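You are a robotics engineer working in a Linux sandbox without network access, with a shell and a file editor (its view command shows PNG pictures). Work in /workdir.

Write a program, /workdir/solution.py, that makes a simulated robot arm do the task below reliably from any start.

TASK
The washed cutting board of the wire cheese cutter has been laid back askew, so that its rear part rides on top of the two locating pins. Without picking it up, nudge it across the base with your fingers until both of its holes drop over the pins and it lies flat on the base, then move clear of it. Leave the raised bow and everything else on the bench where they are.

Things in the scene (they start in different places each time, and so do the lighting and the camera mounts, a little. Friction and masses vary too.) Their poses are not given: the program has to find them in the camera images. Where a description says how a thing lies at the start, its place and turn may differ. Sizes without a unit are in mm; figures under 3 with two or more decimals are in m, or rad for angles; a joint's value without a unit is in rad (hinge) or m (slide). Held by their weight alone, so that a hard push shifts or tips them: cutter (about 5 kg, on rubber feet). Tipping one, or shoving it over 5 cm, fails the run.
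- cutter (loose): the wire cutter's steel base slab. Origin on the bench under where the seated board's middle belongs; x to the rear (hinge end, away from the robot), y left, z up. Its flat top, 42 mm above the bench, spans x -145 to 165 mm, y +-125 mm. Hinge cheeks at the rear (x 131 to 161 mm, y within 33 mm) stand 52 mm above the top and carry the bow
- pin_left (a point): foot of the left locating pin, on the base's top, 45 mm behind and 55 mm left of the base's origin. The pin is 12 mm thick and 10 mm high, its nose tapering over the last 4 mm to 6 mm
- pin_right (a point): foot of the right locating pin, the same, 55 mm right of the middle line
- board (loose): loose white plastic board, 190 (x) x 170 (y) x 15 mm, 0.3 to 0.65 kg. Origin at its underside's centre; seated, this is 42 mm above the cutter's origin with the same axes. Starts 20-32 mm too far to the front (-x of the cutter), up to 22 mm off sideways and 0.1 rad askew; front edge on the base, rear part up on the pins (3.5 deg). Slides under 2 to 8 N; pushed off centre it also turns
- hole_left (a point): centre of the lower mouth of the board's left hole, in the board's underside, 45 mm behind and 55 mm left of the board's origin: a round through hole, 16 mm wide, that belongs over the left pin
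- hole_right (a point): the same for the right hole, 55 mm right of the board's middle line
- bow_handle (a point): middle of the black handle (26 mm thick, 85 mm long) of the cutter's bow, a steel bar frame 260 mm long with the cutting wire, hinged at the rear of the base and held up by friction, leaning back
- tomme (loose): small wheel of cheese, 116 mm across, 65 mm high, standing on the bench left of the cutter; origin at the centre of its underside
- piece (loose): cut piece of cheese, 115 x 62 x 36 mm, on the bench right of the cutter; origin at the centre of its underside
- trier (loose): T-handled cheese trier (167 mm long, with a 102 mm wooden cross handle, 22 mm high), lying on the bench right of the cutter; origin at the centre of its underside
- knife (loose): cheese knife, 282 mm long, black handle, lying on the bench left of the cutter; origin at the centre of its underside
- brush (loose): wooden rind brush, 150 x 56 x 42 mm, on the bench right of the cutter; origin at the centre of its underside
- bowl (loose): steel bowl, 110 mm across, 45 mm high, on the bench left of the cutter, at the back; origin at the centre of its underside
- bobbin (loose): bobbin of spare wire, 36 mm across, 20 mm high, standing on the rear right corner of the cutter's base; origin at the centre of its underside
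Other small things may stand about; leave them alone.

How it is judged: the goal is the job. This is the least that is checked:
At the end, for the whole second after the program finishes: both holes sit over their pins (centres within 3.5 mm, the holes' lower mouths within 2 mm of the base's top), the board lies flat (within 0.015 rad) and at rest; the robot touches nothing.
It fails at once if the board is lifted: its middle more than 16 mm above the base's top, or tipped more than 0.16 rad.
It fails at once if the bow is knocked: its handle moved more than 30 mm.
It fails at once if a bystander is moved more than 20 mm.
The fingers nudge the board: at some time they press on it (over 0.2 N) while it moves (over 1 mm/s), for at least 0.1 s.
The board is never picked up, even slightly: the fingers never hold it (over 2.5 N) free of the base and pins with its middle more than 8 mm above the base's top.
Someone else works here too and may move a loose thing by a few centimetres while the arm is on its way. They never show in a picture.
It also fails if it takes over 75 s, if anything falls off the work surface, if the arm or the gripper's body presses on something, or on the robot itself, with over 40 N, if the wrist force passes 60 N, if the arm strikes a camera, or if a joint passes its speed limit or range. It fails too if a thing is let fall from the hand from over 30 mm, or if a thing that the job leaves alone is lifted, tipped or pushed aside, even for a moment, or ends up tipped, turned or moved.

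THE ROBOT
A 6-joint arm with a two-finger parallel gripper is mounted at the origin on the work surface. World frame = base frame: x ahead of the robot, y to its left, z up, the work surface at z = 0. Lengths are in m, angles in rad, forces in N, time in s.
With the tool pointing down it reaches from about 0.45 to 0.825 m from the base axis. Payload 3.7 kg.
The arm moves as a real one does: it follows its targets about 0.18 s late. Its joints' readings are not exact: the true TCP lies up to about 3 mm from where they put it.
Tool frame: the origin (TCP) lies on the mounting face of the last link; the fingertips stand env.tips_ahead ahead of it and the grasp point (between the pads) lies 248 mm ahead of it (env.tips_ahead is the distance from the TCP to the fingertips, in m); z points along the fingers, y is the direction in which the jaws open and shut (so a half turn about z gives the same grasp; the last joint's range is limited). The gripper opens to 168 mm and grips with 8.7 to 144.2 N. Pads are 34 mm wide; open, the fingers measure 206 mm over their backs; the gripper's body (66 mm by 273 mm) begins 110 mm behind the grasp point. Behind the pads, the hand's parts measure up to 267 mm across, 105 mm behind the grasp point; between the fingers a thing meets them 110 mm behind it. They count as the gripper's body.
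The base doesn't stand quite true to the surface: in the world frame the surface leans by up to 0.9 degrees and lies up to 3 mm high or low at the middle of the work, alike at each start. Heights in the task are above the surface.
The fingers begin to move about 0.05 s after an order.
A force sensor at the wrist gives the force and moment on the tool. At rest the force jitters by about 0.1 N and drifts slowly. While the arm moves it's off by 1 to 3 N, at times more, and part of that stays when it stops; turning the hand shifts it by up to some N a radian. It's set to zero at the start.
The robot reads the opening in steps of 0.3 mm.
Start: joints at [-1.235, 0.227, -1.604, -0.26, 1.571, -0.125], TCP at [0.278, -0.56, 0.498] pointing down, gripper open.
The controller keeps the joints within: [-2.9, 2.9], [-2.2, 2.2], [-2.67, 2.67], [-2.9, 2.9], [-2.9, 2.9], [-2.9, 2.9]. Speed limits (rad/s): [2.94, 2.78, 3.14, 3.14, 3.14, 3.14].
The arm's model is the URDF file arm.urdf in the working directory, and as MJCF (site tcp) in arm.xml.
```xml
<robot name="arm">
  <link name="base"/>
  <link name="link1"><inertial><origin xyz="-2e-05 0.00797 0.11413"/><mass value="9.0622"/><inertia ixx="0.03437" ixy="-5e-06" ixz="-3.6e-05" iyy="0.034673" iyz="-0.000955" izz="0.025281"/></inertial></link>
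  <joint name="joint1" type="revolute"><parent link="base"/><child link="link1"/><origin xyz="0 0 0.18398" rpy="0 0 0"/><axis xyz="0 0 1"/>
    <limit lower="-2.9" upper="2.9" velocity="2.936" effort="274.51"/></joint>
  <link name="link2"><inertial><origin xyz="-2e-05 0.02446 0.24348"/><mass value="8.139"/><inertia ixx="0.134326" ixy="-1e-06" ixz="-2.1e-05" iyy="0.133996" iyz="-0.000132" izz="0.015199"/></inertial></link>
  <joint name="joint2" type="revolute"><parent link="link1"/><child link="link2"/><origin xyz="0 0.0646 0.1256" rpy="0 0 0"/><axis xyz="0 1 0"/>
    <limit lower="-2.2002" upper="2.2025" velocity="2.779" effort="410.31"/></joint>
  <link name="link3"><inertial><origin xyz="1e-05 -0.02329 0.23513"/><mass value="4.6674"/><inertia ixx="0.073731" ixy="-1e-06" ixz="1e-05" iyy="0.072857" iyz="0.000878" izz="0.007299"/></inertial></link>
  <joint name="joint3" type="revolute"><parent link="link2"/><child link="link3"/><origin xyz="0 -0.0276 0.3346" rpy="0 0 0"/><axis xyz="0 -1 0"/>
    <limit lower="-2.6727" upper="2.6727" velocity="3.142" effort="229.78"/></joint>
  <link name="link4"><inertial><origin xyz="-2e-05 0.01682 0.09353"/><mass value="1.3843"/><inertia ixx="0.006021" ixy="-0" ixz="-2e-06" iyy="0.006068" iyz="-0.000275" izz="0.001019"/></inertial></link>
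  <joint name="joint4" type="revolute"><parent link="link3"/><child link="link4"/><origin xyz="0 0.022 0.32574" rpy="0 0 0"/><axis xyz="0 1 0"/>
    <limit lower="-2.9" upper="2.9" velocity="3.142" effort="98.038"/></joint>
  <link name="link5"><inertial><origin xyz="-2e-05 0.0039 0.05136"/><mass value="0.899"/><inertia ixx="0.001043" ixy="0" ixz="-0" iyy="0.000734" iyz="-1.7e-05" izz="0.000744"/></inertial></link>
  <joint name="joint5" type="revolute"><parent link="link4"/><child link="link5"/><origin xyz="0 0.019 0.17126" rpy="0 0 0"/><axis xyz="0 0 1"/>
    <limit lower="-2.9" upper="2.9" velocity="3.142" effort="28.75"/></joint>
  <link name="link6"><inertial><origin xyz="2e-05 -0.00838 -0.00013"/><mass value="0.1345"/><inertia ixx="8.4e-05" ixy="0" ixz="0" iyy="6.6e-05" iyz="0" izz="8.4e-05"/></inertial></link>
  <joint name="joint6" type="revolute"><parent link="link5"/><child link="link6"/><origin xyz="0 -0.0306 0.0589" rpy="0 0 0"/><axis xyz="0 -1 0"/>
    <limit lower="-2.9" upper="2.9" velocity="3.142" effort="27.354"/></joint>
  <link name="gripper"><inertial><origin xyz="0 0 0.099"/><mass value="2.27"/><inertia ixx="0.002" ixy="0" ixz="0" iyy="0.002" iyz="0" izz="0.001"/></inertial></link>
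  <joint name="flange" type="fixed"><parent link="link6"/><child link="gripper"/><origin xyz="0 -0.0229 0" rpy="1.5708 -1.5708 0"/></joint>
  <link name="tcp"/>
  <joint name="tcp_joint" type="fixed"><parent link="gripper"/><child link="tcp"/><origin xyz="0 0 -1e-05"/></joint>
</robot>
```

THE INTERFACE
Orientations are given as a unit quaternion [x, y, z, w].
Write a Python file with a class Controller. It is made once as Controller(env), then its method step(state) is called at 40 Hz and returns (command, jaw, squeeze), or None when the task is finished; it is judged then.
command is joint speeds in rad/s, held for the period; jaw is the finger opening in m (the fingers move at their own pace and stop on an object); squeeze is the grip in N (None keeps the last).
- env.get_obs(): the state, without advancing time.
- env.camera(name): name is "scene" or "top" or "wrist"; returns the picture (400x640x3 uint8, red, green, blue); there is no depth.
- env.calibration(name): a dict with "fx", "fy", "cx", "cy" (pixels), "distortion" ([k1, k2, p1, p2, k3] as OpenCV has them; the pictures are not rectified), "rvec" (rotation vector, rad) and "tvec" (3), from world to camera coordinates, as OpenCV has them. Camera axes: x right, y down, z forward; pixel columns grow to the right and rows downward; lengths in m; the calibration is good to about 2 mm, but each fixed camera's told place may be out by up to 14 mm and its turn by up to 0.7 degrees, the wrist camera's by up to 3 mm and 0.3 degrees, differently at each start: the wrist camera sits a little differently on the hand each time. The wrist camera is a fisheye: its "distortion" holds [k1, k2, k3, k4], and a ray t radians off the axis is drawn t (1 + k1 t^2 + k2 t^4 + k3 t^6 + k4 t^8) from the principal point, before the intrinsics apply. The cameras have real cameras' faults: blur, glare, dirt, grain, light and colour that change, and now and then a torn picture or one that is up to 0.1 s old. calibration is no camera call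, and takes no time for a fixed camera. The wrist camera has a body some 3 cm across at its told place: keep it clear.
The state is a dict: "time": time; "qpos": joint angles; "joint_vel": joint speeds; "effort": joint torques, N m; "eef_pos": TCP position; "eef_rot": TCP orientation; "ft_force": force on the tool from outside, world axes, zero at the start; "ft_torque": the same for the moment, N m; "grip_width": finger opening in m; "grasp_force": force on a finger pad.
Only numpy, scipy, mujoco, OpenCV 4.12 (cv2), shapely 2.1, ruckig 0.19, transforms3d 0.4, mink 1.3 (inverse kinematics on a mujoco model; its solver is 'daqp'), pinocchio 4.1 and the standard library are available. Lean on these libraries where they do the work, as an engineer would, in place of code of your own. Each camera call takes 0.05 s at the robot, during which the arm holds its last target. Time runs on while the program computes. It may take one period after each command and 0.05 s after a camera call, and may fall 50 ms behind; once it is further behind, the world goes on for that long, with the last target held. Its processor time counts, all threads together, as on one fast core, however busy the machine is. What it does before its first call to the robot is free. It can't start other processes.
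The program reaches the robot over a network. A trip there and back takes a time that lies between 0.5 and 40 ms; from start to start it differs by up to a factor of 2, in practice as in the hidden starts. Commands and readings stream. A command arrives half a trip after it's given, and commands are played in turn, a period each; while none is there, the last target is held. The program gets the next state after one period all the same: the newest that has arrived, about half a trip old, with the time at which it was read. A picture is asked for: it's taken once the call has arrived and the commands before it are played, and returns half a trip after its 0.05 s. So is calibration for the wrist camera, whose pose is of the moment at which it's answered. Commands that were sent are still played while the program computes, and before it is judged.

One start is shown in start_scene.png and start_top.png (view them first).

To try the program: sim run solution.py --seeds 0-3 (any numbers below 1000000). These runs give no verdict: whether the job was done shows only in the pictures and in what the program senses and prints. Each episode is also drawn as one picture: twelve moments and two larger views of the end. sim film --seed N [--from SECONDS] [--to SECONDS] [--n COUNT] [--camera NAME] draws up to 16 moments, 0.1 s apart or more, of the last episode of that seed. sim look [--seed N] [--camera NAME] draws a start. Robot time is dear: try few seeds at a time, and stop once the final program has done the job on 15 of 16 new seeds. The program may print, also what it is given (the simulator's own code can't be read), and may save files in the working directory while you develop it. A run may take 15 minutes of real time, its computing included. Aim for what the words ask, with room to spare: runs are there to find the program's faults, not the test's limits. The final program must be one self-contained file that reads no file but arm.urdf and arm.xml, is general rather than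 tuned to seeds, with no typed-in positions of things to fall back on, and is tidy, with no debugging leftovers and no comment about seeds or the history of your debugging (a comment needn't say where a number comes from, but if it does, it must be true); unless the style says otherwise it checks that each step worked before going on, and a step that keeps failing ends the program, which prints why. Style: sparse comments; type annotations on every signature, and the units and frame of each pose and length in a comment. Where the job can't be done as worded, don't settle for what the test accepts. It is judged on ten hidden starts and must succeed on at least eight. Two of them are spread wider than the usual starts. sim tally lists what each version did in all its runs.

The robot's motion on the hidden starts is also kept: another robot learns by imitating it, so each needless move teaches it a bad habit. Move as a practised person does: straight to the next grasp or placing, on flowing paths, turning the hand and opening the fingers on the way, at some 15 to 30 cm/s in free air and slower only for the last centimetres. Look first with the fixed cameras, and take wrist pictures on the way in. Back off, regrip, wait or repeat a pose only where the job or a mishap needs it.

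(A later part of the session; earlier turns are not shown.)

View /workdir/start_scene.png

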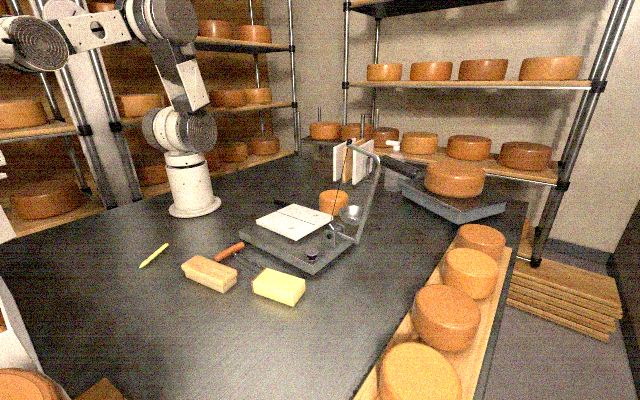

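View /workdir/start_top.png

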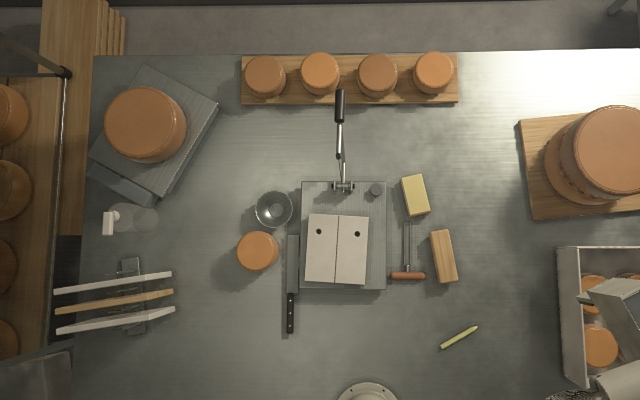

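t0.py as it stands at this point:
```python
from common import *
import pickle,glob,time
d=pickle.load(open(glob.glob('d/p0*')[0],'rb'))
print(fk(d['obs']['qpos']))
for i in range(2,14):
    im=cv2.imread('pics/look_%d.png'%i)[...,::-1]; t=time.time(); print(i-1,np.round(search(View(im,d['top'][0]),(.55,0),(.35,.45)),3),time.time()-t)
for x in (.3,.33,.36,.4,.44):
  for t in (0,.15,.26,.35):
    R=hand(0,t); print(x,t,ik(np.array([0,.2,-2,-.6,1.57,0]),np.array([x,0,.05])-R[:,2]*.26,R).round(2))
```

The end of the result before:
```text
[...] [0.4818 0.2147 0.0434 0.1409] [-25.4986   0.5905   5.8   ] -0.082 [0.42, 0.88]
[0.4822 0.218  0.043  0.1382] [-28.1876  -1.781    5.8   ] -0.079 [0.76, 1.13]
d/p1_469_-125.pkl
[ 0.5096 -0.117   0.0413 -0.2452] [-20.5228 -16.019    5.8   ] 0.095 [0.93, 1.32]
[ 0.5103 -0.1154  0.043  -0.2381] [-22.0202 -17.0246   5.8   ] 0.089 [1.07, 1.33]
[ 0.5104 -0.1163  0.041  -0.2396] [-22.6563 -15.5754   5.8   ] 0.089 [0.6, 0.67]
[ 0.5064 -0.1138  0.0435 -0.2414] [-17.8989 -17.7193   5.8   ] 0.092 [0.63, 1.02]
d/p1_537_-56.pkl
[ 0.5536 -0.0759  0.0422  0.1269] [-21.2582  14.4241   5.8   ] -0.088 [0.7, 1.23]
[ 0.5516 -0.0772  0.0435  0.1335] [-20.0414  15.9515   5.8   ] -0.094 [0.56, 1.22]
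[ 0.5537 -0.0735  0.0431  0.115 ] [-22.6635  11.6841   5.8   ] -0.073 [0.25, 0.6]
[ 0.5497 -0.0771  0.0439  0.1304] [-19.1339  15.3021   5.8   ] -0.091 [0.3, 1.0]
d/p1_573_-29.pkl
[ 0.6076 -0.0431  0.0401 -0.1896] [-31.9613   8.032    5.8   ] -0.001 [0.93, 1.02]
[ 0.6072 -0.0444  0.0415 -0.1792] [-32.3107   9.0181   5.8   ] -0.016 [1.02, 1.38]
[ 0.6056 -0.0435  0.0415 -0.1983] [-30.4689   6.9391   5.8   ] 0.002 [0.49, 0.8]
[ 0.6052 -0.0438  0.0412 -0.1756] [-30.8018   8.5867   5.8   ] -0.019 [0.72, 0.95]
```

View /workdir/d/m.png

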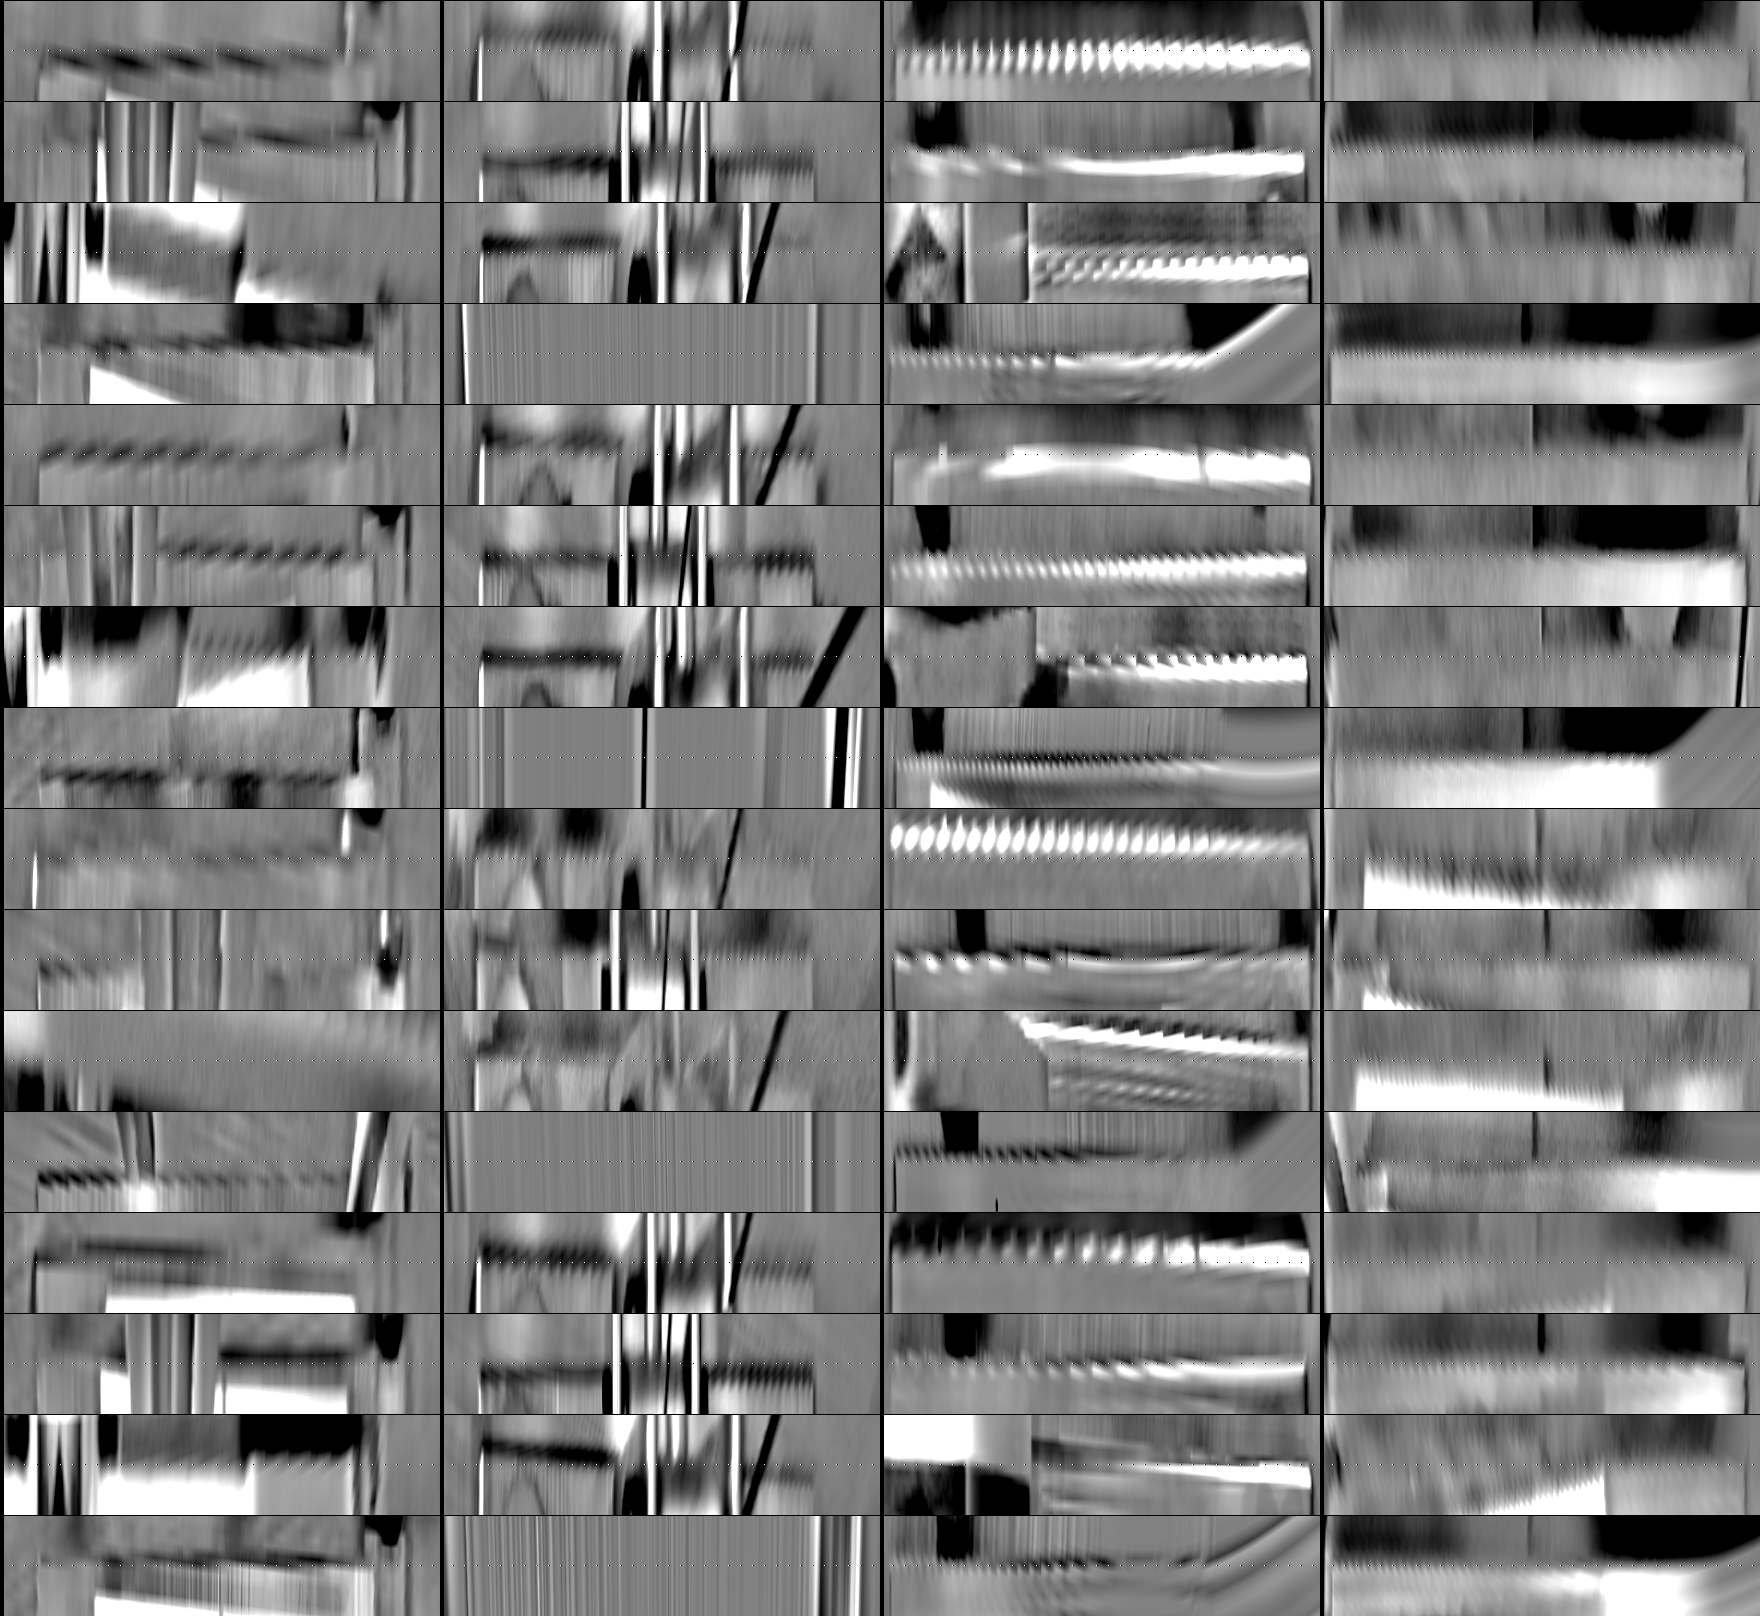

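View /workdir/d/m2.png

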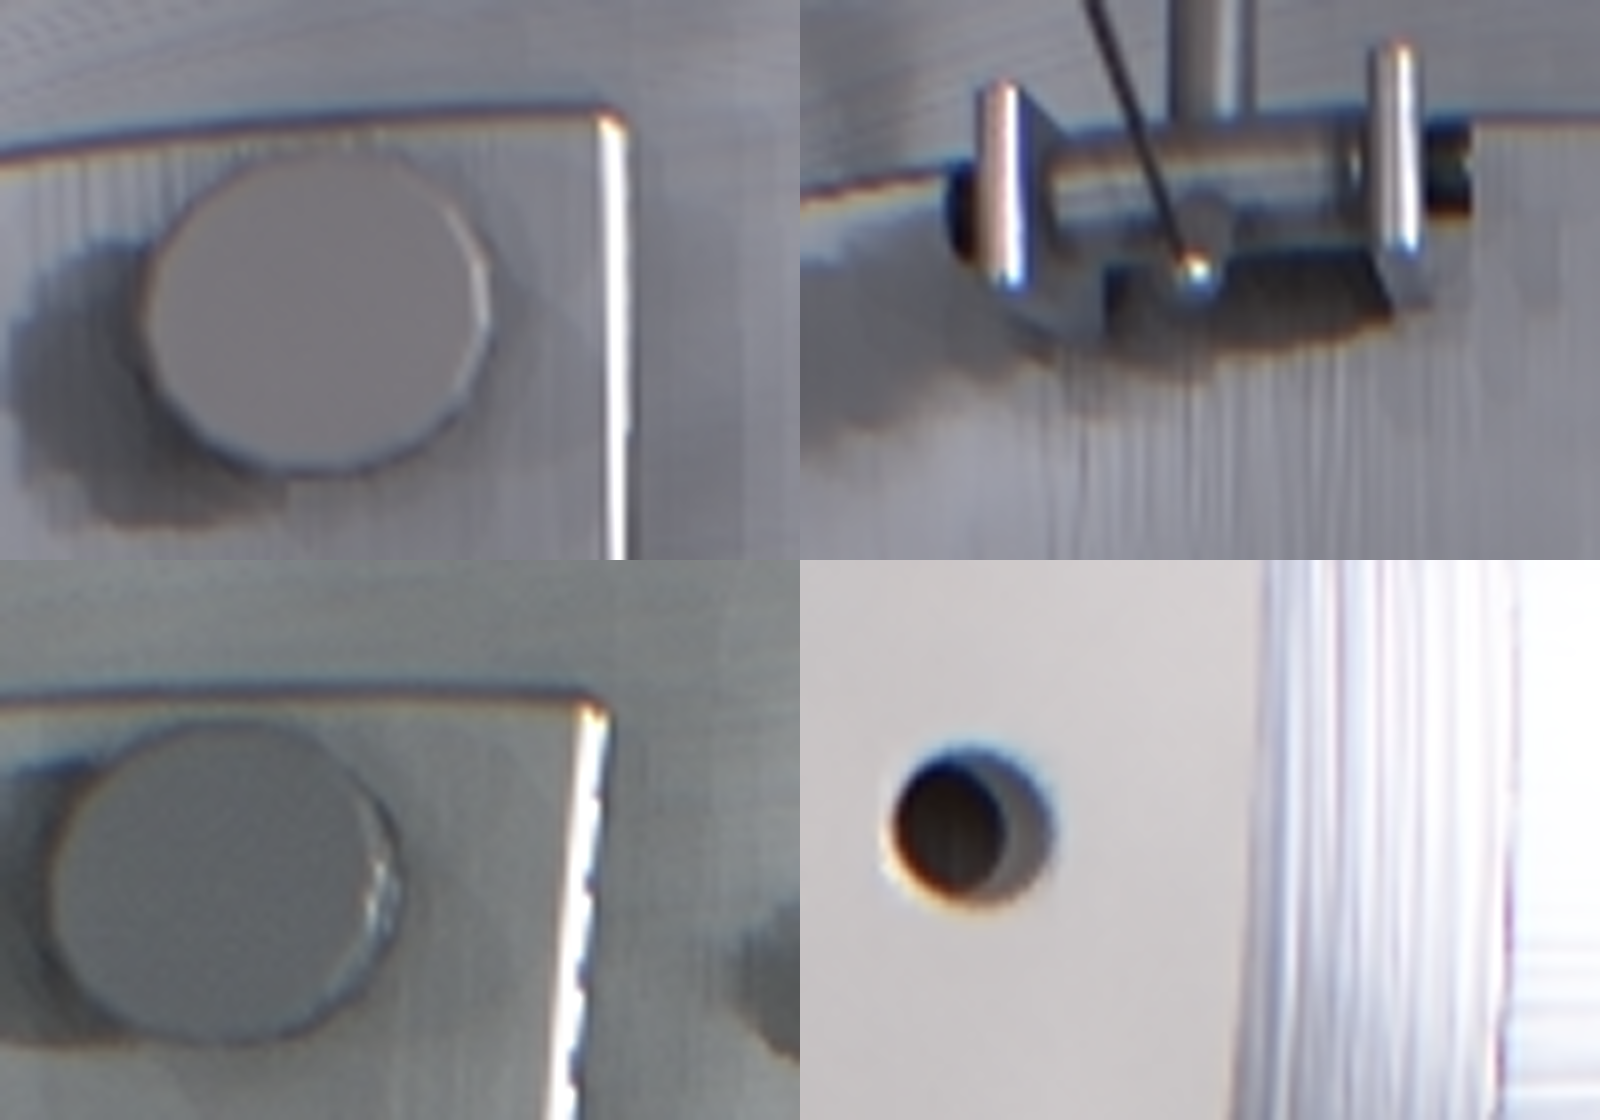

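```bash
cd /workdir; cat > solution.py <<'E'
"""Seat the cheese cutter's board on its two pins by nudging its edges.

The pins are hidden, so they are located from the outline of the base. If need be, the shut
fingers first nudge a side edge; the spread fingers then steer the board home by its front edge.

Units are m, rad, s and N throughout.
Pose: (x, y, z, yaw, pitch, roll) in the world frame, of the centre of the board's underside,
      of the base's top above the cutter's origin, or of the point between the fingertips.
Flat pose: (x, y, yaw) in the frame named. An "offset" is the board's flat pose in the cutter frame.
"""
from __future__ import annotations

from collections.abc import Generator
from typing import Any, NamedTuple

import cv2
import mujoco
import numpy as np
from scipy.interpolate import BPoly
from scipy.spatial.transform import Rotation
from transforms3d.euler import euler2mat

cv2.setNumThreads(1)

Array = np.ndarray
Command = tuple[Array, float, float]

# Board (m, board frame) and base (m, cutter frame).
BOARD_HALF = np.array([0.095, 0.085])
BOARD_THICK = 0.015
HOLE_X, HOLE_Y, HOLE_RADIUS = 0.045, 0.055, 0.008
FRICTION_RADIUS = 0.09  # m, spread of the board's supports about its middle
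BASE_EDGES = ((-0.145, 0.165), (-0.125, 0.125))
BASE_HEIGHT = 0.042
BASE_FILLET = 0.007
RIDE_HEIGHT, RIDE_PITCH = 0.0058, -0.061  # m above the base's top and rad, board up on the pins
USUAL_SHORTFALL = 0.026  # m along the cutter's x, middle of the stated range

# Hand.
PERIOD, LAG, CAMERA_TIME = 0.025, 0.18, 0.05  # s
FINGER_HALF_WIDTH, FINGER_THICK = 0.017, 0.019  # m, tool x and y
BODY_HALF_WIDTH, BODY_END = 0.036, 0.138  # m, tool x (with a margin) and z
TOOL_DOWN = np.diag([1.0, -1.0, -1.0])
TILT = 0.26  # rad; the front edge is too near the robot for an upright hand
TIP_HEIGHT = 0.010  # m, middle of the fingertips above the base's top while pushing
LOOK_HEIGHT = 0.10  # m, the same for the overview and at the end
STANDOFF = 0.010  # m, finger to board before a stroke
RUN_IN = 0.006  # m, last part of the front stroke, pushed straight
SPREAD = 0.125  # m, jaw opening for the front stroke
SQUEEZE = 10.0  # N
FREE_SPEED, NEAR_SPEED, PUSH_SPEED, SEAT_SPEED = 0.30, 0.20, 0.035, 0.014  # m/s
ACCEL = 0.6  # m/s^2
BUMP_FORCE, STALL_FORCE = 10.0, 15.0  # N

MAX_STROKES = 7
TIME_LIMIT = 62.0  # s


class Failure(Exception):
    """A step that cannot be made to work."""


def rotation(pose: Array) -> Array:
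    return euler2mat(pose[3], pose[4], pose[5], "rzyx")


def to_world(pose: Array, points: Array) -> Array:
    return points @ rotation(pose).T + pose[:3]


def flat(pose: Array) -> Array:
    return pose[[0, 1, 3]]


def raised(planar: Array, z: float, pitch: float = 0.0) -> Array:
    return np.array([planar[0], planar[1], z, planar[2], pitch, 0.0])


def compose(a: Array, b: Array) -> Array:
    c, s = np.cos(a[2]), np.sin(a[2])
    return a + np.array([c * b[0] - s * b[1], s * b[0] + c * b[1], b[2]])


def invert(a: Array) -> Array:
    c, s = np.cos(a[2]), np.sin(a[2])
    return -np.array([c * a[0] + s * a[1], c * a[1] - s * a[0], a[2]])


def offset_of(board: Array, base: Array) -> Array:
    return compose(invert(flat(base)), flat(board))


def is_seated(board: Array, base: Array) -> bool:
    return bool(np.hypot(*board[4:]) < 0.022 and np.hypot(*offset_of(board, base)[:2]) < 0.008)


def base_level(board: Array) -> float:
    """World z (m) of the base's top, on which the board's front edge rests."""
    return board[2] + BOARD_HALF[0] * min(board[4], 0.0)


class Arm:
    """Kinematics. TCP positions (m) and rotation matrices are in the world frame."""

    def __init__(self) -> None:
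        self.model = mujoco.MjModel.from_xml_path("arm.xml")
        self.data = mujoco.MjData(self.model)
        self.tcp = self.data.site("tcp")

    def forward(self, q: Array) -> tuple[Array, Array]:
        self.data.qpos[:] = q
        mujoco.mj_kinematics(self.model, self.data)
        return self.tcp.xpos.copy(), self.tcp.xmat.reshape(3, 3).copy()

    def inverse(self, q: Array, position: Array, axes: Array) -> Array:
        jacobian = np.zeros((6, 6))
        for _ in range(3):
            at, turn = self.forward(q)
            mujoco.mj_comPos(self.model, self.data)
            mujoco.mj_jacSite(self.model, self.data, jacobian[:3], jacobian[3:], self.tcp.id)
            error = np.r_[position - at, Rotation.from_matrix(axes @ turn.T).as_rotvec()]
            q = q + np.linalg.solve(jacobian.T @ jacobian + 1e-6 * np.eye(6), jacobian.T @ error)
        if np.any(np.abs(q) > self.model.jnt_range[:, 1] - 0.03):
            raise Failure("the board is out of the arm's reach")
        return q


class View:
    """A picture with its camera's place `eye` (m) and `axes` in the world frame."""

    def __init__(self, picture: Array, lens: dict[str, Any], eye: Array, axes: Array,
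                 hand: tuple[Array, Array, float] | None = None) -> None:
        self.image = np.log(cv2.cvtColor(picture.astype(np.float32), cv2.COLOR_RGB2GRAY) + 10)
        self.lens, self.eye, self.axes = lens, eye, axes
        self.hand = hand  # wrist camera only: TCP position (m, world), tool axes, jaw opening (m)

    def project(self, points: Array) -> Array:
        """Pixels of world points (m), for arrays of any shape."""
        x, y, z = np.moveaxis((points - self.eye) @ self.axes, -1, 0)
        k, radius = self.lens["distortion"], np.sqrt(x * x + y * y) + 1e-12
        t, terms = (np.arctan2(radius, z), k) if len(k) == 4 else (radius / z, (k[0], k[1], k[4]))
        gain = t * np.polyval([*terms[::-1], 1.0], t * t) / radius
        return np.stack([self.lens["fx"] * gain * x + self.lens["cx"],
                         self.lens["fy"] * gain * y + self.lens["cy"]], -1)

    def sample(self, points: Array) -> Array:
        """Log brightness at a 2-D array of world points (m)."""
        return cv2.remap(self.image, self.project(points).astype(np.float32), None,
                         cv2.INTER_LINEAR, borderMode=cv2.BORDER_REPLICATE)

    def pixel_size(self, pose: Array) -> float:
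        """Length (m) of a pixel at the height of `pose`, no less than 1 mm."""
        return max(0.001, (self.eye[2] - pose[2]) / self.lens["fx"])

    def sees(self, points: Array, board: Array | None = None) -> Array:
        """Which world points (m) are in the picture and hidden by neither hand nor board."""
        pixels, rays = self.project(points), points - self.eye
        seen = np.all((pixels > 3) & (pixels < np.array(self.image.shape[::-1]) - 4), -1)
        if self.hand is not None:
            tcp, tool, jaw = self.hand
            eye, ray = (self.eye - tcp) @ tool, rays @ tool
            seen &= eye[0] + ray[..., 0] / ray[..., 2] * (BODY_END - eye[2]) > BODY_HALF_WIDTH
            reach = (FINGER_HALF_WIDTH + 0.003 - eye[0]) / np.minimum(ray[..., 0], -1e-6)
            aside = np.abs(eye[1] + ray[..., 1] * reach) - jaw / 2
            seen &= (eye[2] + ray[..., 2] * reach > 0.262) | (np.abs(aside) > 1.5 * FINGER_THICK)
        if board is not None:
            eye, ray = (self.eye - board[:3]) @ rotation(board), rays @ rotation(board)
            for face in (0.0, BOARD_THICK):
                hit = eye[:2] + ray[..., :2] * (face - eye[2]) / ray[..., 2:]
                seen &= np.any(np.abs(hit) > BOARD_HALF + 0.002 + self.pixel_size(board), -1)
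        return seen


class Marks(NamedTuple):
    """Short stretches of a thing's edges, in its own frame."""

    points: Array  # m
    normals: Array  # from bright to dark
    halves: Array  # m, half length of each stretch
    grooves: Array  # True for a thin dark line, False for a step

    @staticmethod
    def from_rows(rows: list[tuple[float, ...]], z: float) -> Marks:
        table = np.array(rows)
        zero = np.zeros(len(table))
        return Marks(np.c_[table[:, :2], zero + z], np.c_[table[:, 2:4], zero], table[:, 4], table[:, 5] > 0)

    def only(self, keep: Array) -> Marks:
        return Marks(*(column[keep] for column in self))


def board_marks(view: View, board: Array) -> Marks:
    """The visible outline, hole rims and wire groove of the board's top."""
    eye, (half_x, half_y) = (view.eye - board[:3]) @ rotation(board), BOARD_HALF
    xs, ys = np.linspace(-0.92, 0.92, 22) * BOARD_HALF[:, None]
    rim = np.arange(16) * np.pi / 8
    rows = [(x, 0, 0, 1, 0.003, 1) for x in xs]
    for side in (-1, 1):
        # An edge is left out when its side face shows, which blurs it.
        if side * eye[1] < half_y + 0.02 * eye[2]:
            rows += [(x, side * half_y, 0, side, 0.003, 0) for x in xs]
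        if side * eye[0] < half_x + 0.02 * eye[2]:
            rows += [(side * half_x, y, side, 0, 0.003, 0) for y in ys]
        rows += [(HOLE_X + HOLE_RADIUS * c, side * HOLE_Y + HOLE_RADIUS * s, -c, -s, 0.0007, 0)
                 for c, s in zip(np.cos(rim), np.sin(rim))]
    marks = Marks.from_rows(rows, BOARD_THICK)
    return marks.only(view.sees(to_world(board, marks.points)))


def base_outline(view: View, base: Array) -> Array:
    """BASE_EDGES (m, cutter frame) as they appear: a rounded edge seen aslant looks set in."""
    eye, edges = (view.eye - base[:3]) @ rotation(base), np.array(BASE_EDGES)
    slant = np.maximum(np.arctan2(np.sign(edges) * (edges - eye[:2, None]), eye[2]), 0.3)
    return edges - np.sign(edges) * BASE_FILLET * (1 - np.tan(np.pi / 4 - slant / 2))


def base_marks(view: View, base: Array, board: Array) -> Marks:
    """The visible outline of the base's top, without the stretch behind the hinge."""
    (front, rear), (right, left) = base_outline(view, base)
    xs, ys = np.linspace(-0.125, 0.145, 19), np.linspace(-0.105, 0.105, 15)
    rows = [(x, y, 0, np.sign(y), 0.012, 0) for x in xs for y in (right, left)]
    rows += [(front, y, -1, 0, 0.012, 0) for y in ys]
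    rows += [(rear, y, 1, 0, 0.012, 0) for y in ys if abs(y) > 0.05]
    marks = Marks.from_rows(rows, 0.0)
    return marks.only(view.sees(to_world(base, marks.points - 0.002 * marks.normals), board))


def find_marks(view: View, pose: Array, marks: Marks, reach: int) -> tuple[Array, Array, Array]:
    """Pixel, image normal and contrast of the best edge within `reach` pixels of each mark."""
    step, axes = view.pixel_size(pose) / 2, rotation(pose)
    points, normals = to_world(pose, marks.points), marks.normals @ axes.T
    along = np.cross(normals, axes[:, 2]) * marks.halves[:, None]
    shifts = step * np.arange(-2 * reach - 4, 2 * reach + 5)
    across = points[:, None] + normals[:, None] * shifts[:, None]
    patches = across + np.linspace(-1, 1, 7)[:, None, None, None] * along[:, None]
    a = view.sample(patches.reshape(-1, len(shifts), 3)).reshape(patches.shape[:3]).mean(0)
    line = (a[:, :-8] + a[:, 8:]) / 2 - (a[:, 3:-5] + a[:, 4:-4] + a[:, 5:-3]) / 3
    fall = (a[:, 2:-6] + a[:, 3:-5] - a[:, 5:-3] - a[:, 6:-2]) / 2
    response = np.where(marks.grooves[:, None], line, fall)
    best = response[:, 1:-1].argmax(1) + 1
    before, peak, after = (response[np.arange(len(best)), best + i] for i in (-1, 0, 1))
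    fraction = np.clip((after - before) / (2 * np.maximum(2 * peak - before - after, 1e-6)), -1, 1)
    pixels = view.project(points + normals * (shifts[best + 4] + step * fraction)[:, None])
    tangents = view.project(points + along) - view.project(points - along)
    return pixels, tangents[:, ::-1] * [1, -1] / np.linalg.norm(tangents, axis=1)[:, None], peak


def fit_marks(view: View, guess: Array, sigma: Array, marks: Marks, reaches: tuple[int, ...],
              contrast: float) -> tuple[Array, float]:
    """Robust pose fit with prior spread `sigma`; also gives the share of marks that agree."""
    if len(marks.points) < 12:
        return guess, 0.0
    pose = guess.copy()
    for reach in reaches:
        pixels, normals, peaks = find_marks(view, pose, marks, reach)
        trust = np.clip(peaks / contrast - 0.5, 0, 1)
        for _ in range(4):
            trials = np.array([to_world(pose + d, marks.points) for d in 1e-5 * np.eye(7, 6, -1)])
            errors = ((view.project(trials) - pixels) * normals).sum(-1)
            error, slopes = errors[0], (errors[1:] - errors[0]) / 1e-5
            scale = max(0.8, 2.5 * np.median(np.abs(error)))
            weighted = slopes * 4 * trust / (1 + (error / scale) ** 2) ** 2
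            pose -= np.linalg.solve(weighted @ slopes.T + np.diag(sigma ** -2),
                                    weighted @ error + (pose - guess) / sigma ** 2)
    return pose, float(np.mean((np.abs(error) < 1) & (trust > 0)))


def fit_board(view: View, guess: Array) -> Array | None:
    depth = 1.0 if view.hand is not None else 0.03  # the top camera cannot judge height or lean
    sigma = np.array([1, 1, 0.02 * depth, 1, 0.05 * depth, 0.03 * depth])
    board, share = fit_marks(view, guess, sigma, board_marks(view, guess), (8, 4, 3), 0.04)
    return board if share > 0.65 else None


def fit_base(view: View, guess: Array, board: Array) -> Array | None:
    guess = raised(flat(guess), base_level(board))
    sigma = np.array([0.004, 0.004, 0.0005, 0.02, 0.001, 0.001])
    base, share = fit_marks(view, guess, sigma, base_marks(view, guess, board), (4, 2), 0.015)
    return base if share > 0.55 else None


def plane_grid(xs: Array, ys: Array, z: float) -> Array:
    return np.stack(np.broadcast_arrays(xs[:, None], ys[None], z), -1)


class BoardFinder:
    """Coarse search for the board by matching its plan view."""

    CELL = 0.004  # m
    YAWS = np.arange(-0.88, 0.9, 0.04)  # rad, world

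    def __init__(self) -> None:
        span = self.ticks(0.136)
        self.templates = []
        for yaw in self.YAWS:
            x, y, _ = np.moveaxis(plane_grid(span, span, 0.0) @ euler2mat(0, 0, yaw), -1, 0)
            plan = (np.abs(x) < BOARD_HALF[0]) & (np.abs(y) < BOARD_HALF[1]) & (np.abs(y) > 0.0011)
            holes = np.hypot(x - HOLE_X, np.abs(y) - HOLE_Y) < HOLE_RADIUS
            self.templates.append(self.detail((plan - 2.0 * holes).astype(np.float32)))

    def ticks(self, half: float) -> Array:
        count = 2 * round(half / self.CELL)
        return (np.arange(-count, count) + 0.5) * self.CELL / 2

    @staticmethod
    def detail(plan: Array) -> Array:
        plan = cv2.resize(plan, None, fx=0.5, fy=0.5, interpolation=cv2.INTER_AREA)
        return cv2.GaussianBlur(plan, (0, 0), 0.8) - cv2.GaussianBlur(plan, (0, 0), 2.5)

    def find(self, view: View, near: Array, reach: float, turn: float) -> Array | None:
        """Board pose within `reach` (m) and `turn` (rad) of the flat world pose `near`."""
        span, z = self.ticks(0.136 + reach), BASE_HEIGHT + RIDE_HEIGHT
        plan = self.detail(view.sample(plane_grid(near[0] + span, near[1] + span, z + BOARD_THICK)))
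        plan /= np.sqrt(cv2.GaussianBlur(plan * plan, (0, 0), 5)) + 0.01
        tried = np.flatnonzero(np.abs(self.YAWS - near[2]) <= turn)
        scores = np.array([cv2.matchTemplate(plan, self.templates[i], cv2.TM_CCORR_NORMED) for i in tried])
        best, *cell = np.unravel_index(scores.argmax(), scores.shape)
        centre = near[:2] + (np.array(cell) - (scores.shape[1] - 1) / 2) * self.CELL
        return fit_board(view, raised(np.r_[centre, self.YAWS[tried[best]]], z, RIDE_PITCH))


def find_base(view: View, board: Array) -> Array | None:
    """Base pose: the rectangle round the board whose four sides darken outwards."""
    guess = raised(compose(flat(board), np.array([USUAL_SHORTFALL, 0, 0])), base_level(board))
    cell, count, reach = 0.002, 115, 24  # m; cells to the plan's border; cells searched each way
    span = cell * np.arange(-count, count + 1)
    points = to_world(guess, plane_grid(span, span, 0.0))
    plan, seen = view.sample(points), view.sees(points, board)
    slopes = [np.clip(slope, -0.06, 0.06) * seen for slope in np.gradient(plan)]
    outline, shifts = base_outline(view, guess), cell * np.arange(-reach, reach + 0.1, 0.5)
    best_score, best = -np.inf, np.zeros(3)
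    for yaw in np.arange(-0.2, 0.205, 0.01):
        warp = cv2.getRotationMatrix2D((count, count), -np.degrees(yaw), 1)
        scores = np.zeros((2, len(shifts)))
        for axis, slope in enumerate(slopes):
            turned = np.moveaxis(cv2.warpAffine(slope, warp, slope.shape), axis, 0)
            stretches = turned[:, count - 60:count + 60].reshape(len(span), 6, -1).mean(2)
            for edge in outline[axis]:
                votes = np.sqrt(np.maximum(-np.sign(edge) * stretches, 0) + 0.002).sum(1)
                scores[axis] += np.interp(edge + shifts, span, votes)
        if scores.max(1).sum() > best_score:
            best_score, best = scores.max(1).sum(), np.r_[shifts[scores.argmax(1)], yaw]
    return fit_base(view, raised(compose(flat(guess), best), guess[2]), board)


class Stroke(NamedTuple):
    """One push, during which the hand moves as if it were fixed to the board."""

    contact: Array  # flat pose of the hand in the board frame
    heading: Array  # flat unit direction of the push in the board frame
    goal: Array  # offset to end at
    jaw: float  # m

    @property
    def frontal(self) -> bool:
        return bool(self.heading[0])

    def start_pose(self, board: Array) -> Array:
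        planar = compose(flat(board), self.contact - STANDOFF * self.heading)
        return raised(planar, base_level(board) + TIP_HEIGHT, TILT)


def steering_load(x: float, y: Array, yaw: Array) -> Array:
    """How hard a front stroke must steer from this offset; up to 1 the board follows safely."""
    run = max(-x - RUN_IN, 0.002)
    slip = np.abs(y) / (0.3 * run)
    pivot = np.abs(yaw * FRICTION_RADIUS ** 2 + y * BOARD_HALF[0]) / (0.3 * SPREAD * run)
    return np.hypot(slip, pivot)


def plan_stroke(offset: Array, after_side: bool) -> Stroke:
    """A front stroke if it can steer the board home, or else the side stroke that best prepares one."""
    x, y, yaw = offset
    if x > 0.006:
        raise Failure("the board lies beyond the pins, and the bow is in the way of pushing it back")
    lined_up = x > -RUN_IN and abs(y + HOLE_X * yaw) < 0.0015
    if lined_up or steering_load(x, y, yaw) < (2.0 if after_side else 1.0):
        ahead = FINGER_HALF_WIDTH / np.cos(TILT) + (BOARD_THICK - TIP_HEIGHT) * np.tan(TILT)
        contact = np.array([-BOARD_HALF[0] + BOARD_THICK * RIDE_PITCH - ahead, 0, 0])
        return Stroke(contact, np.array([1.0, 0, 0]), np.array([max(0.0, x + 0.002), 0, 0]), SPREAD)
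    # m: where along the side edge to push (board x), and how far (cutter y)
    spot, shift = np.meshgrid(np.linspace(-0.06, 0.05, 23), np.linspace(-0.06, 0.06, 240))
    end_y, end_yaw = y + shift, yaw + spot * shift / FRICTION_RADIUS ** 2
    best = np.argmin(steering_load(x, end_y, end_yaw) ** 2 + (4 * spot) ** 2)
    way = np.sign(shift.flat[best])
    contact = np.array([spot.flat[best], -way * (BOARD_HALF[1] + FINGER_THICK), 0])
    return Stroke(contact, np.array([0, way, 0]), np.array([x, end_y.flat[best], end_yaw.flat[best]]), 0.0)


class Controller:
    def __init__(self, env: Any) -> None:
        self.arm, self.finder = Arm(), BoardFinder()
        self.env, self.state = env, env.get_obs()
        self.q = np.array(self.state["qpos"])
        self.jaw = float(self.state["grip_width"])
        self.lenses = {name: env.calibration(name) for name in ("top", "wrist")}
        tcp, tool = self.arm.forward(self.q)
        eye, axes = self.told_place("wrist")
        self.mount = (eye - tcp) @ tool, tool.T @ axes  # wrist camera's place (m) and axes, tool frame
        # Poses: the hand as commanded, the board and the base as last seen.
        self.hand = np.r_[tcp + env.tips_ahead * tool[:, 2], np.arctan2(tool[1, 0], tool[0, 0]), 0, 0]
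        self.board, self.base = np.zeros(6), np.zeros(6)
        self.trail = [np.r_[self.state["time"], self.hand]]
        self.script = self.run()

    def step(self, state: dict[str, Any]) -> Command | None:
        self.state = state
        return next(self.script, None)

    # Seeing

    def told_place(self, name: str) -> tuple[Array, Array]:
        axes = Rotation.from_rotvec(np.array(self.lenses[name]["rvec"])).as_matrix().T
        return -axes @ self.lenses[name]["tvec"], axes

    def snap(self, name: str) -> View:
        before = self.state
        picture = self.env.camera(name)
        self.state = after = self.env.get_obs()
        if name == "top":
            return View(picture, self.lenses[name], *self.told_place(name))
        back = CAMERA_TIME / max(after["time"] - before["time"], CAMERA_TIME)
        tcp, tool = self.arm.forward(after["qpos"] + back * (before["qpos"] - after["qpos"]))
        return View(picture, self.lenses[name], tcp + tool @ self.mount[0], tool @ self.mount[1],
                    (tcp, tool, after["grip_width"]))

    def survey(self, name: str, near: Array, reach: float, turn: float) -> Generator[Command, None, None]:
        """Find board and base afresh, within `reach` (m) and `turn` (rad) of a flat world pose."""
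        for _ in range(8):
            view = self.snap(name)
            board = self.finder.find(view, near, reach, turn)
            yield self.command(self.hand)
            if board is None:
                continue
            base = find_base(view, board)
            if base is None and name == "top":  # good enough to aim the wrist camera
                base = raised(compose(flat(board), np.array([USUAL_SHORTFALL, 0, 0])), base_level(board))
            if base is not None:
                self.board, self.base = board, base
                return
        raise Failure(f"the {name} camera does not show the board on its base")

    def track(self, expected: Array, with_base: bool) -> Array | None:
        """Offset seen in a wrist picture, near the `expected` one; None if the picture is no good."""
        view = self.snap("wrist")
        board = fit_board(view, raised(compose(flat(self.base), expected), self.board[2], self.board[4]))
        if board is None:
            return None
        base = fit_base(view, self.base, board) if with_base else None
        self.board, self.base = board, self.base if base is None else base
        return offset_of(self.board, self.base)

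    # Moving

    def command(self, hand: Array) -> Command:
        tool = rotation(hand) @ TOOL_DOWN
        q = self.arm.inverse(self.q, hand[:3] - self.env.tips_ahead * tool[:, 2], tool)
        speeds = np.clip((q - self.q) / PERIOD, -2.0, 2.0)
        self.q, self.hand = self.q + speeds * PERIOD, hand
        self.trail = self.trail[-30:] + [np.r_[self.state["time"] + PERIOD, hand]]
        return speeds, self.jaw, SQUEEZE

    def reached(self, ago: float = 0.0) -> Array:
        """The commanded hand pose that the lagging arm had got to `ago` seconds back."""
        times, *columns = np.array(self.trail).T
        return np.array([np.interp(self.state["time"] - ago - LAG, times, column) for column in columns])

    def glide(self, poses: list[Array], speed: float, guarded: bool = True) -> Generator[Command, None, bool]:
        """Follow the Bezier curve with these control poses; False if the hand bumps into something."""
        curve = BPoly(np.array([self.hand, *poses])[:, None], [0, 1])(np.linspace(0, 1, 200))
        steps = np.diff(curve, axis=0) * [1, 1, 1, 0.2, 0.2, 0.2]  # a turn counts as 0.2 m/rad
        run = np.r_[0, np.cumsum(np.linalg.norm(steps, axis=1))]
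        unloaded, done, pace = self.state["ft_force"], 0.0, 0.0
        while done < run[-1]:
            if guarded and np.linalg.norm(self.state["ft_force"] - unloaded) > BUMP_FORCE:
                yield self.command(self.reached(2 * PERIOD))
                return False
            pace = min(speed, pace + ACCEL * PERIOD, np.sqrt(ACCEL * (run[-1] - done)))
            done += max(pace * PERIOD, 1e-4)
            yield self.command(np.array([np.interp(done, run, column) for column in curve.T]))
        return True

    def overview_pose(self, contact: Array) -> Array:
        """Hand pose, on the way to `contact` (flat, board frame), that has the whole base in sight."""
        spot = np.array([np.clip(contact[0], -0.03, 0.0), 0.45 * contact[1], 0])
        return raised(compose(flat(self.board), spot), self.base[2] + LOOK_HEIGHT, TILT)

    def lift_off(self, stroke: Stroke, height: float) -> list[Array]:
        """Control poses that leave the pushed edge backwards and then upwards by `height` (m)."""
        back = compose(flat(self.hand), -STANDOFF * stroke.heading)
        return [raised(back, self.hand[2] + rise, TILT) for rise in (0.25 * height, height)]

    def approach(self, stroke: Stroke, previous: Stroke | None) -> Generator[Command, None, bool]:
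        """Bring the fingers down beside the edge and check that the board is still there."""
        start, offset = stroke.start_pose(self.board), offset_of(self.board, self.base)
        up = np.eye(6)[2]
        if previous is None:
            route = [start + 0.08 * up, start + 0.05 * up, start]
        elif previous.frontal and stroke.frontal:
            route = [start]
        else:
            route = [*self.lift_off(previous, 0.08), start + 0.06 * up, start + 0.04 * up, start]
        moves = self.glide(route, NEAR_SPEED)
        for command in moves:
            if self.reached()[2] > start[2] + 0.02:  # the fingers are above the board
                self.jaw = stroke.jaw
            yield command
        if not np.allclose(self.hand, start):
            return False
        return True

    def push(self, stroke: Stroke) -> Generator[Command, None, bool]:
        """Carry out a stroke, steering by wrist pictures; False if it stalls or loses the board."""
        start, unloaded = offset_of(self.board, self.base), self.state["ft_force"]
        frame = flat(self.base)
        length = max((stroke.goal - start) @ stroke.heading, 0.001)
        straight = min(RUN_IN, length / 2) if stroke.frontal else 0.0
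        left, next_look, misses = length + STANDOFF, length + 0.4 * STANDOFF, 0
        trim, wanted_trim = np.zeros(3), np.zeros(3)  # flat corrections to the contact, board frame
        while left > 0 or np.abs(wanted_trim - trim).max() > 1e-4:
            if np.linalg.norm(self.state["ft_force"] - unloaded) > STALL_FORCE:
                yield self.command(self.reached(4 * PERIOD))
                return False
            left = max(0.0, left - PERIOD * np.interp(left, [0.004, 0.012], [SEAT_SPEED, PUSH_SPEED]))
            share = np.clip((left - straight) / (length - straight), 0, 1)
            offset = stroke.goal + share * (start - stroke.goal)
            offset -= (min(left, length) - share * length) * stroke.heading
            trim += np.clip(wanted_trim - trim, -TRIM_RATE * PERIOD, TRIM_RATE * PERIOD)
            contact = stroke.contact + trim - max(left - length, 0) * stroke.heading
            yield self.command(raised(compose(compose(frame, offset), contact), self.hand[2], TILT))
            if not 0 < left <= next_look:
                continue
            next_look = left - np.clip(left / 2, 0.003, 0.005)
            hand = compose(invert(frame), flat(self.reached()))
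            expected = compose(hand, invert(stroke.contact + trim))
            if (expected - start) @ stroke.heading < 0:
                expected = start
            seen = self.track(expected, stroke.frontal)
            misses = misses + 1 if seen is None else 0
            if misses == 3:
                return False
            if seen is None:
                continue
            if is_seated(self.board, self.base):
                return True
            if left > length:
                # Still untouched: tie the frames to this closer view of the board.
                if not stroke.frontal:
                    self.base = raised(compose(flat(self.board), invert(start)), self.base[2])
                continue
            error = compose(invert(seen), hand) - stroke.contact - wanted_trim
            if (seen - start) @ stroke.heading < 0.002 and error @ stroke.heading < 0:
                error -= (error @ stroke.heading) * stroke.heading  # the gap has yet to close
            wanted_trim = np.clip(wanted_trim + 0.6 * error, -TRIM_LIMIT, TRIM_LIMIT)
        for _ in range(round(LAG / PERIOD)):
            yield self.command(self.hand)
        return any(self.track(stroke.goal, stroke.frontal) is not None for _ in range(3))

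    def withdraw(self, stroke: Stroke) -> Generator[Command, None, None]:
        """Rise clear of the board and look at it again."""
        route = [*self.lift_off(stroke, 0.07), self.overview_pose(stroke.contact)]
        yield from self.glide(route, NEAR_SPEED, guarded=False)
        yield from self.survey("wrist", flat(self.board), 0.08, 0.3)

    # The job

    def seat_board(self) -> Generator[Command, None, None]:
        eye, axes = self.told_place("top")
        middle = eye - axes[:, 2] * eye[2] / axes[2, 2]  # m, world: where the top camera is aimed
        yield from self.survey("top", np.r_[middle[:2], 0], 0.4, 0.9)
        stroke = plan_stroke(offset_of(self.board, self.base), False)
        self.jaw = stroke.jaw
        overview = self.overview_pose(stroke.contact)
        bend = overview + 0.2 * (self.hand - overview)
        bend[2] = self.hand[2]
        if not (yield from self.glide([bend, overview], FREE_SPEED)):
            raise Failure("the hand met something on its way to the cutter")
        yield from self.survey("wrist", flat(self.board), 0.08, 0.3)

        previous = None
        for _ in range(MAX_STROKES):
            if self.state["time"] > TIME_LIMIT:
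                break
            after_side = previous is not None and not previous.frontal
            stroke = plan_stroke(offset_of(self.board, self.base), after_side)
            went_well = (yield from self.approach(stroke, previous)) and (yield from self.push(stroke))
            previous = stroke
            if not went_well or is_seated(self.board, self.base):
                yield from self.withdraw(stroke)
                previous = None
                if is_seated(self.board, self.base):
                    return
        raise Failure("the board does not drop over the pins")

    def run(self) -> Generator[Command, None, None]:
        try:
            yield from self.seat_board()
            print("The board lies flat over both pins.")
        except Failure as failure:
            print(f"Giving up: {failure}.")
            clear = self.hand.copy()
            clear[2] = max(clear[2], BASE_HEIGHT + LOOK_HEIGHT)
            yield from self.glide([clear], NEAR_SPEED, guarded=False)
E
python - <<'E'
s=open('solution.py').read()
s=s.replace("BUMP_FORCE, STALL","TRIM_RATE = np.array([0.012, 0.012, 0.06])  # m/s, m/s, rad/s: pace of steering corrections\nTRIM_LIMIT = np.array([0.012, 0.012, 0.012])  # m, m, rad\nBUMP_FORCE, STALL",1)
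open('solution.py','w').write(s)
E
cat > t2.py <<'E'
from solution import *
import pickle,glob,time
np.set_printoptions(suppress=True,precision=1,linewidth=160)
A=Arm();F=BoardFinder()
def mk(n,im,c,o):
    ax=Rotation.from_rotvec(c['rvec']).as_matrix().T
    return View(im,c,-ax@c['tvec'],ax,(*A.forward(o['qpos']),o['grip_width']) if n=='wrist' else None)
for f in sorted(glob.glob('d/p1*')):
    print(f)
    for j,r in enumerate(pickle.load(open(f,'rb'))):
        if r[0]=='scene':continue
        v=mk(*r);t=time.time()
        if j==0: top=r
        b=F.find(v,np.array([.65,0,0]),.4,.9) if j==0 else F.find(v,flat(b),.08,.3)
        t1=time.time();B=find_base(v,b);t2=time.time()
        print(j,b*1e3,None if B is None else (B*1e3,offset_of(b,B)*1e3,round((B[2]-base_level(b))*1e3,1)),round(t1-t,3),round(t2-t1,3))
for i in range(2,14):
    v=mk('top',cv2.imread('pics/look_%d.png'%i)[...,::-1],top[2],0);b=F.find(v,np.array([.65,0,0]),.4,.9);B=None if b is None else find_base(v,b)
    print(i-1,b is not None,None if B is None else offset_of(b,B)*1e3)
E
OMP_NUM_THREADS=1 python t2.py
```

```text
d/p1_453_203.pkl
0 [454.9 204.4  47.8  59.6 -61.    0. ] (array([481.6, 208.9,  42.1, 136.8,   0. ,   0.2]), array([-27.1,  -0.7, -77.2]), np.float64(0.1)) 0.106 0.033
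1 [456.7 212.3  47.2  56.9 -55.1   3.2] (array([485.1, 216.6,  42.9, 132.3,  -0.1,   0.9]), array([-28.7,  -0.5, -75.4]), np.float64(0.9)) 0.016 0.032
2 [455.5 212.5  48.9  58.1 -60.2  -0.2] (array([480.1, 218.2,  42.8, 139.5,  -0.1,  -0. ]), array([-25.1,  -2.2, -81.4]), np.float64(-0.3)) 0.016 0.033
3 [456.6 211.3  49.6  61.6 -50.7  -9.6] (array([480.3, 217. ,  44.1, 137.8,   0.3,  -0.4]), array([-24.3,  -2.3, -76.2]), np.float64(-0.7)) 0.015 0.033
5 [454.6 212.3  48.8  58.3 -58.8  -1.1] (array([481.5, 218.3,  43. , 139. ,   0. ,  -0.1]), array([-27.5,  -2.3, -80.7]), np.float64(-0.2)) 0.018 0.034
d/p1_469_-125.pkl
Traceback (most recent call last):
  File "/workdir/t2.py", line 15, in <module>
    t1=time.time();B=find_base(v,b);t2=time.time()
                     ~~~~~~~~~^^^^^
  File "/workdir/solution.py", line 326, in find_base
    guess = raised(compose(flat(board), np.array([USUAL_SHORTFALL, 0, 0])), base_level(board))
                           ~~~~^^^^^^^
  File "/workdir/solution.py", line 74, in flat
    return pose[[0, 1, 3]]
           ~~~~^^^^^^^^^^^
TypeError: 'NoneType' object is not subscriptable
```

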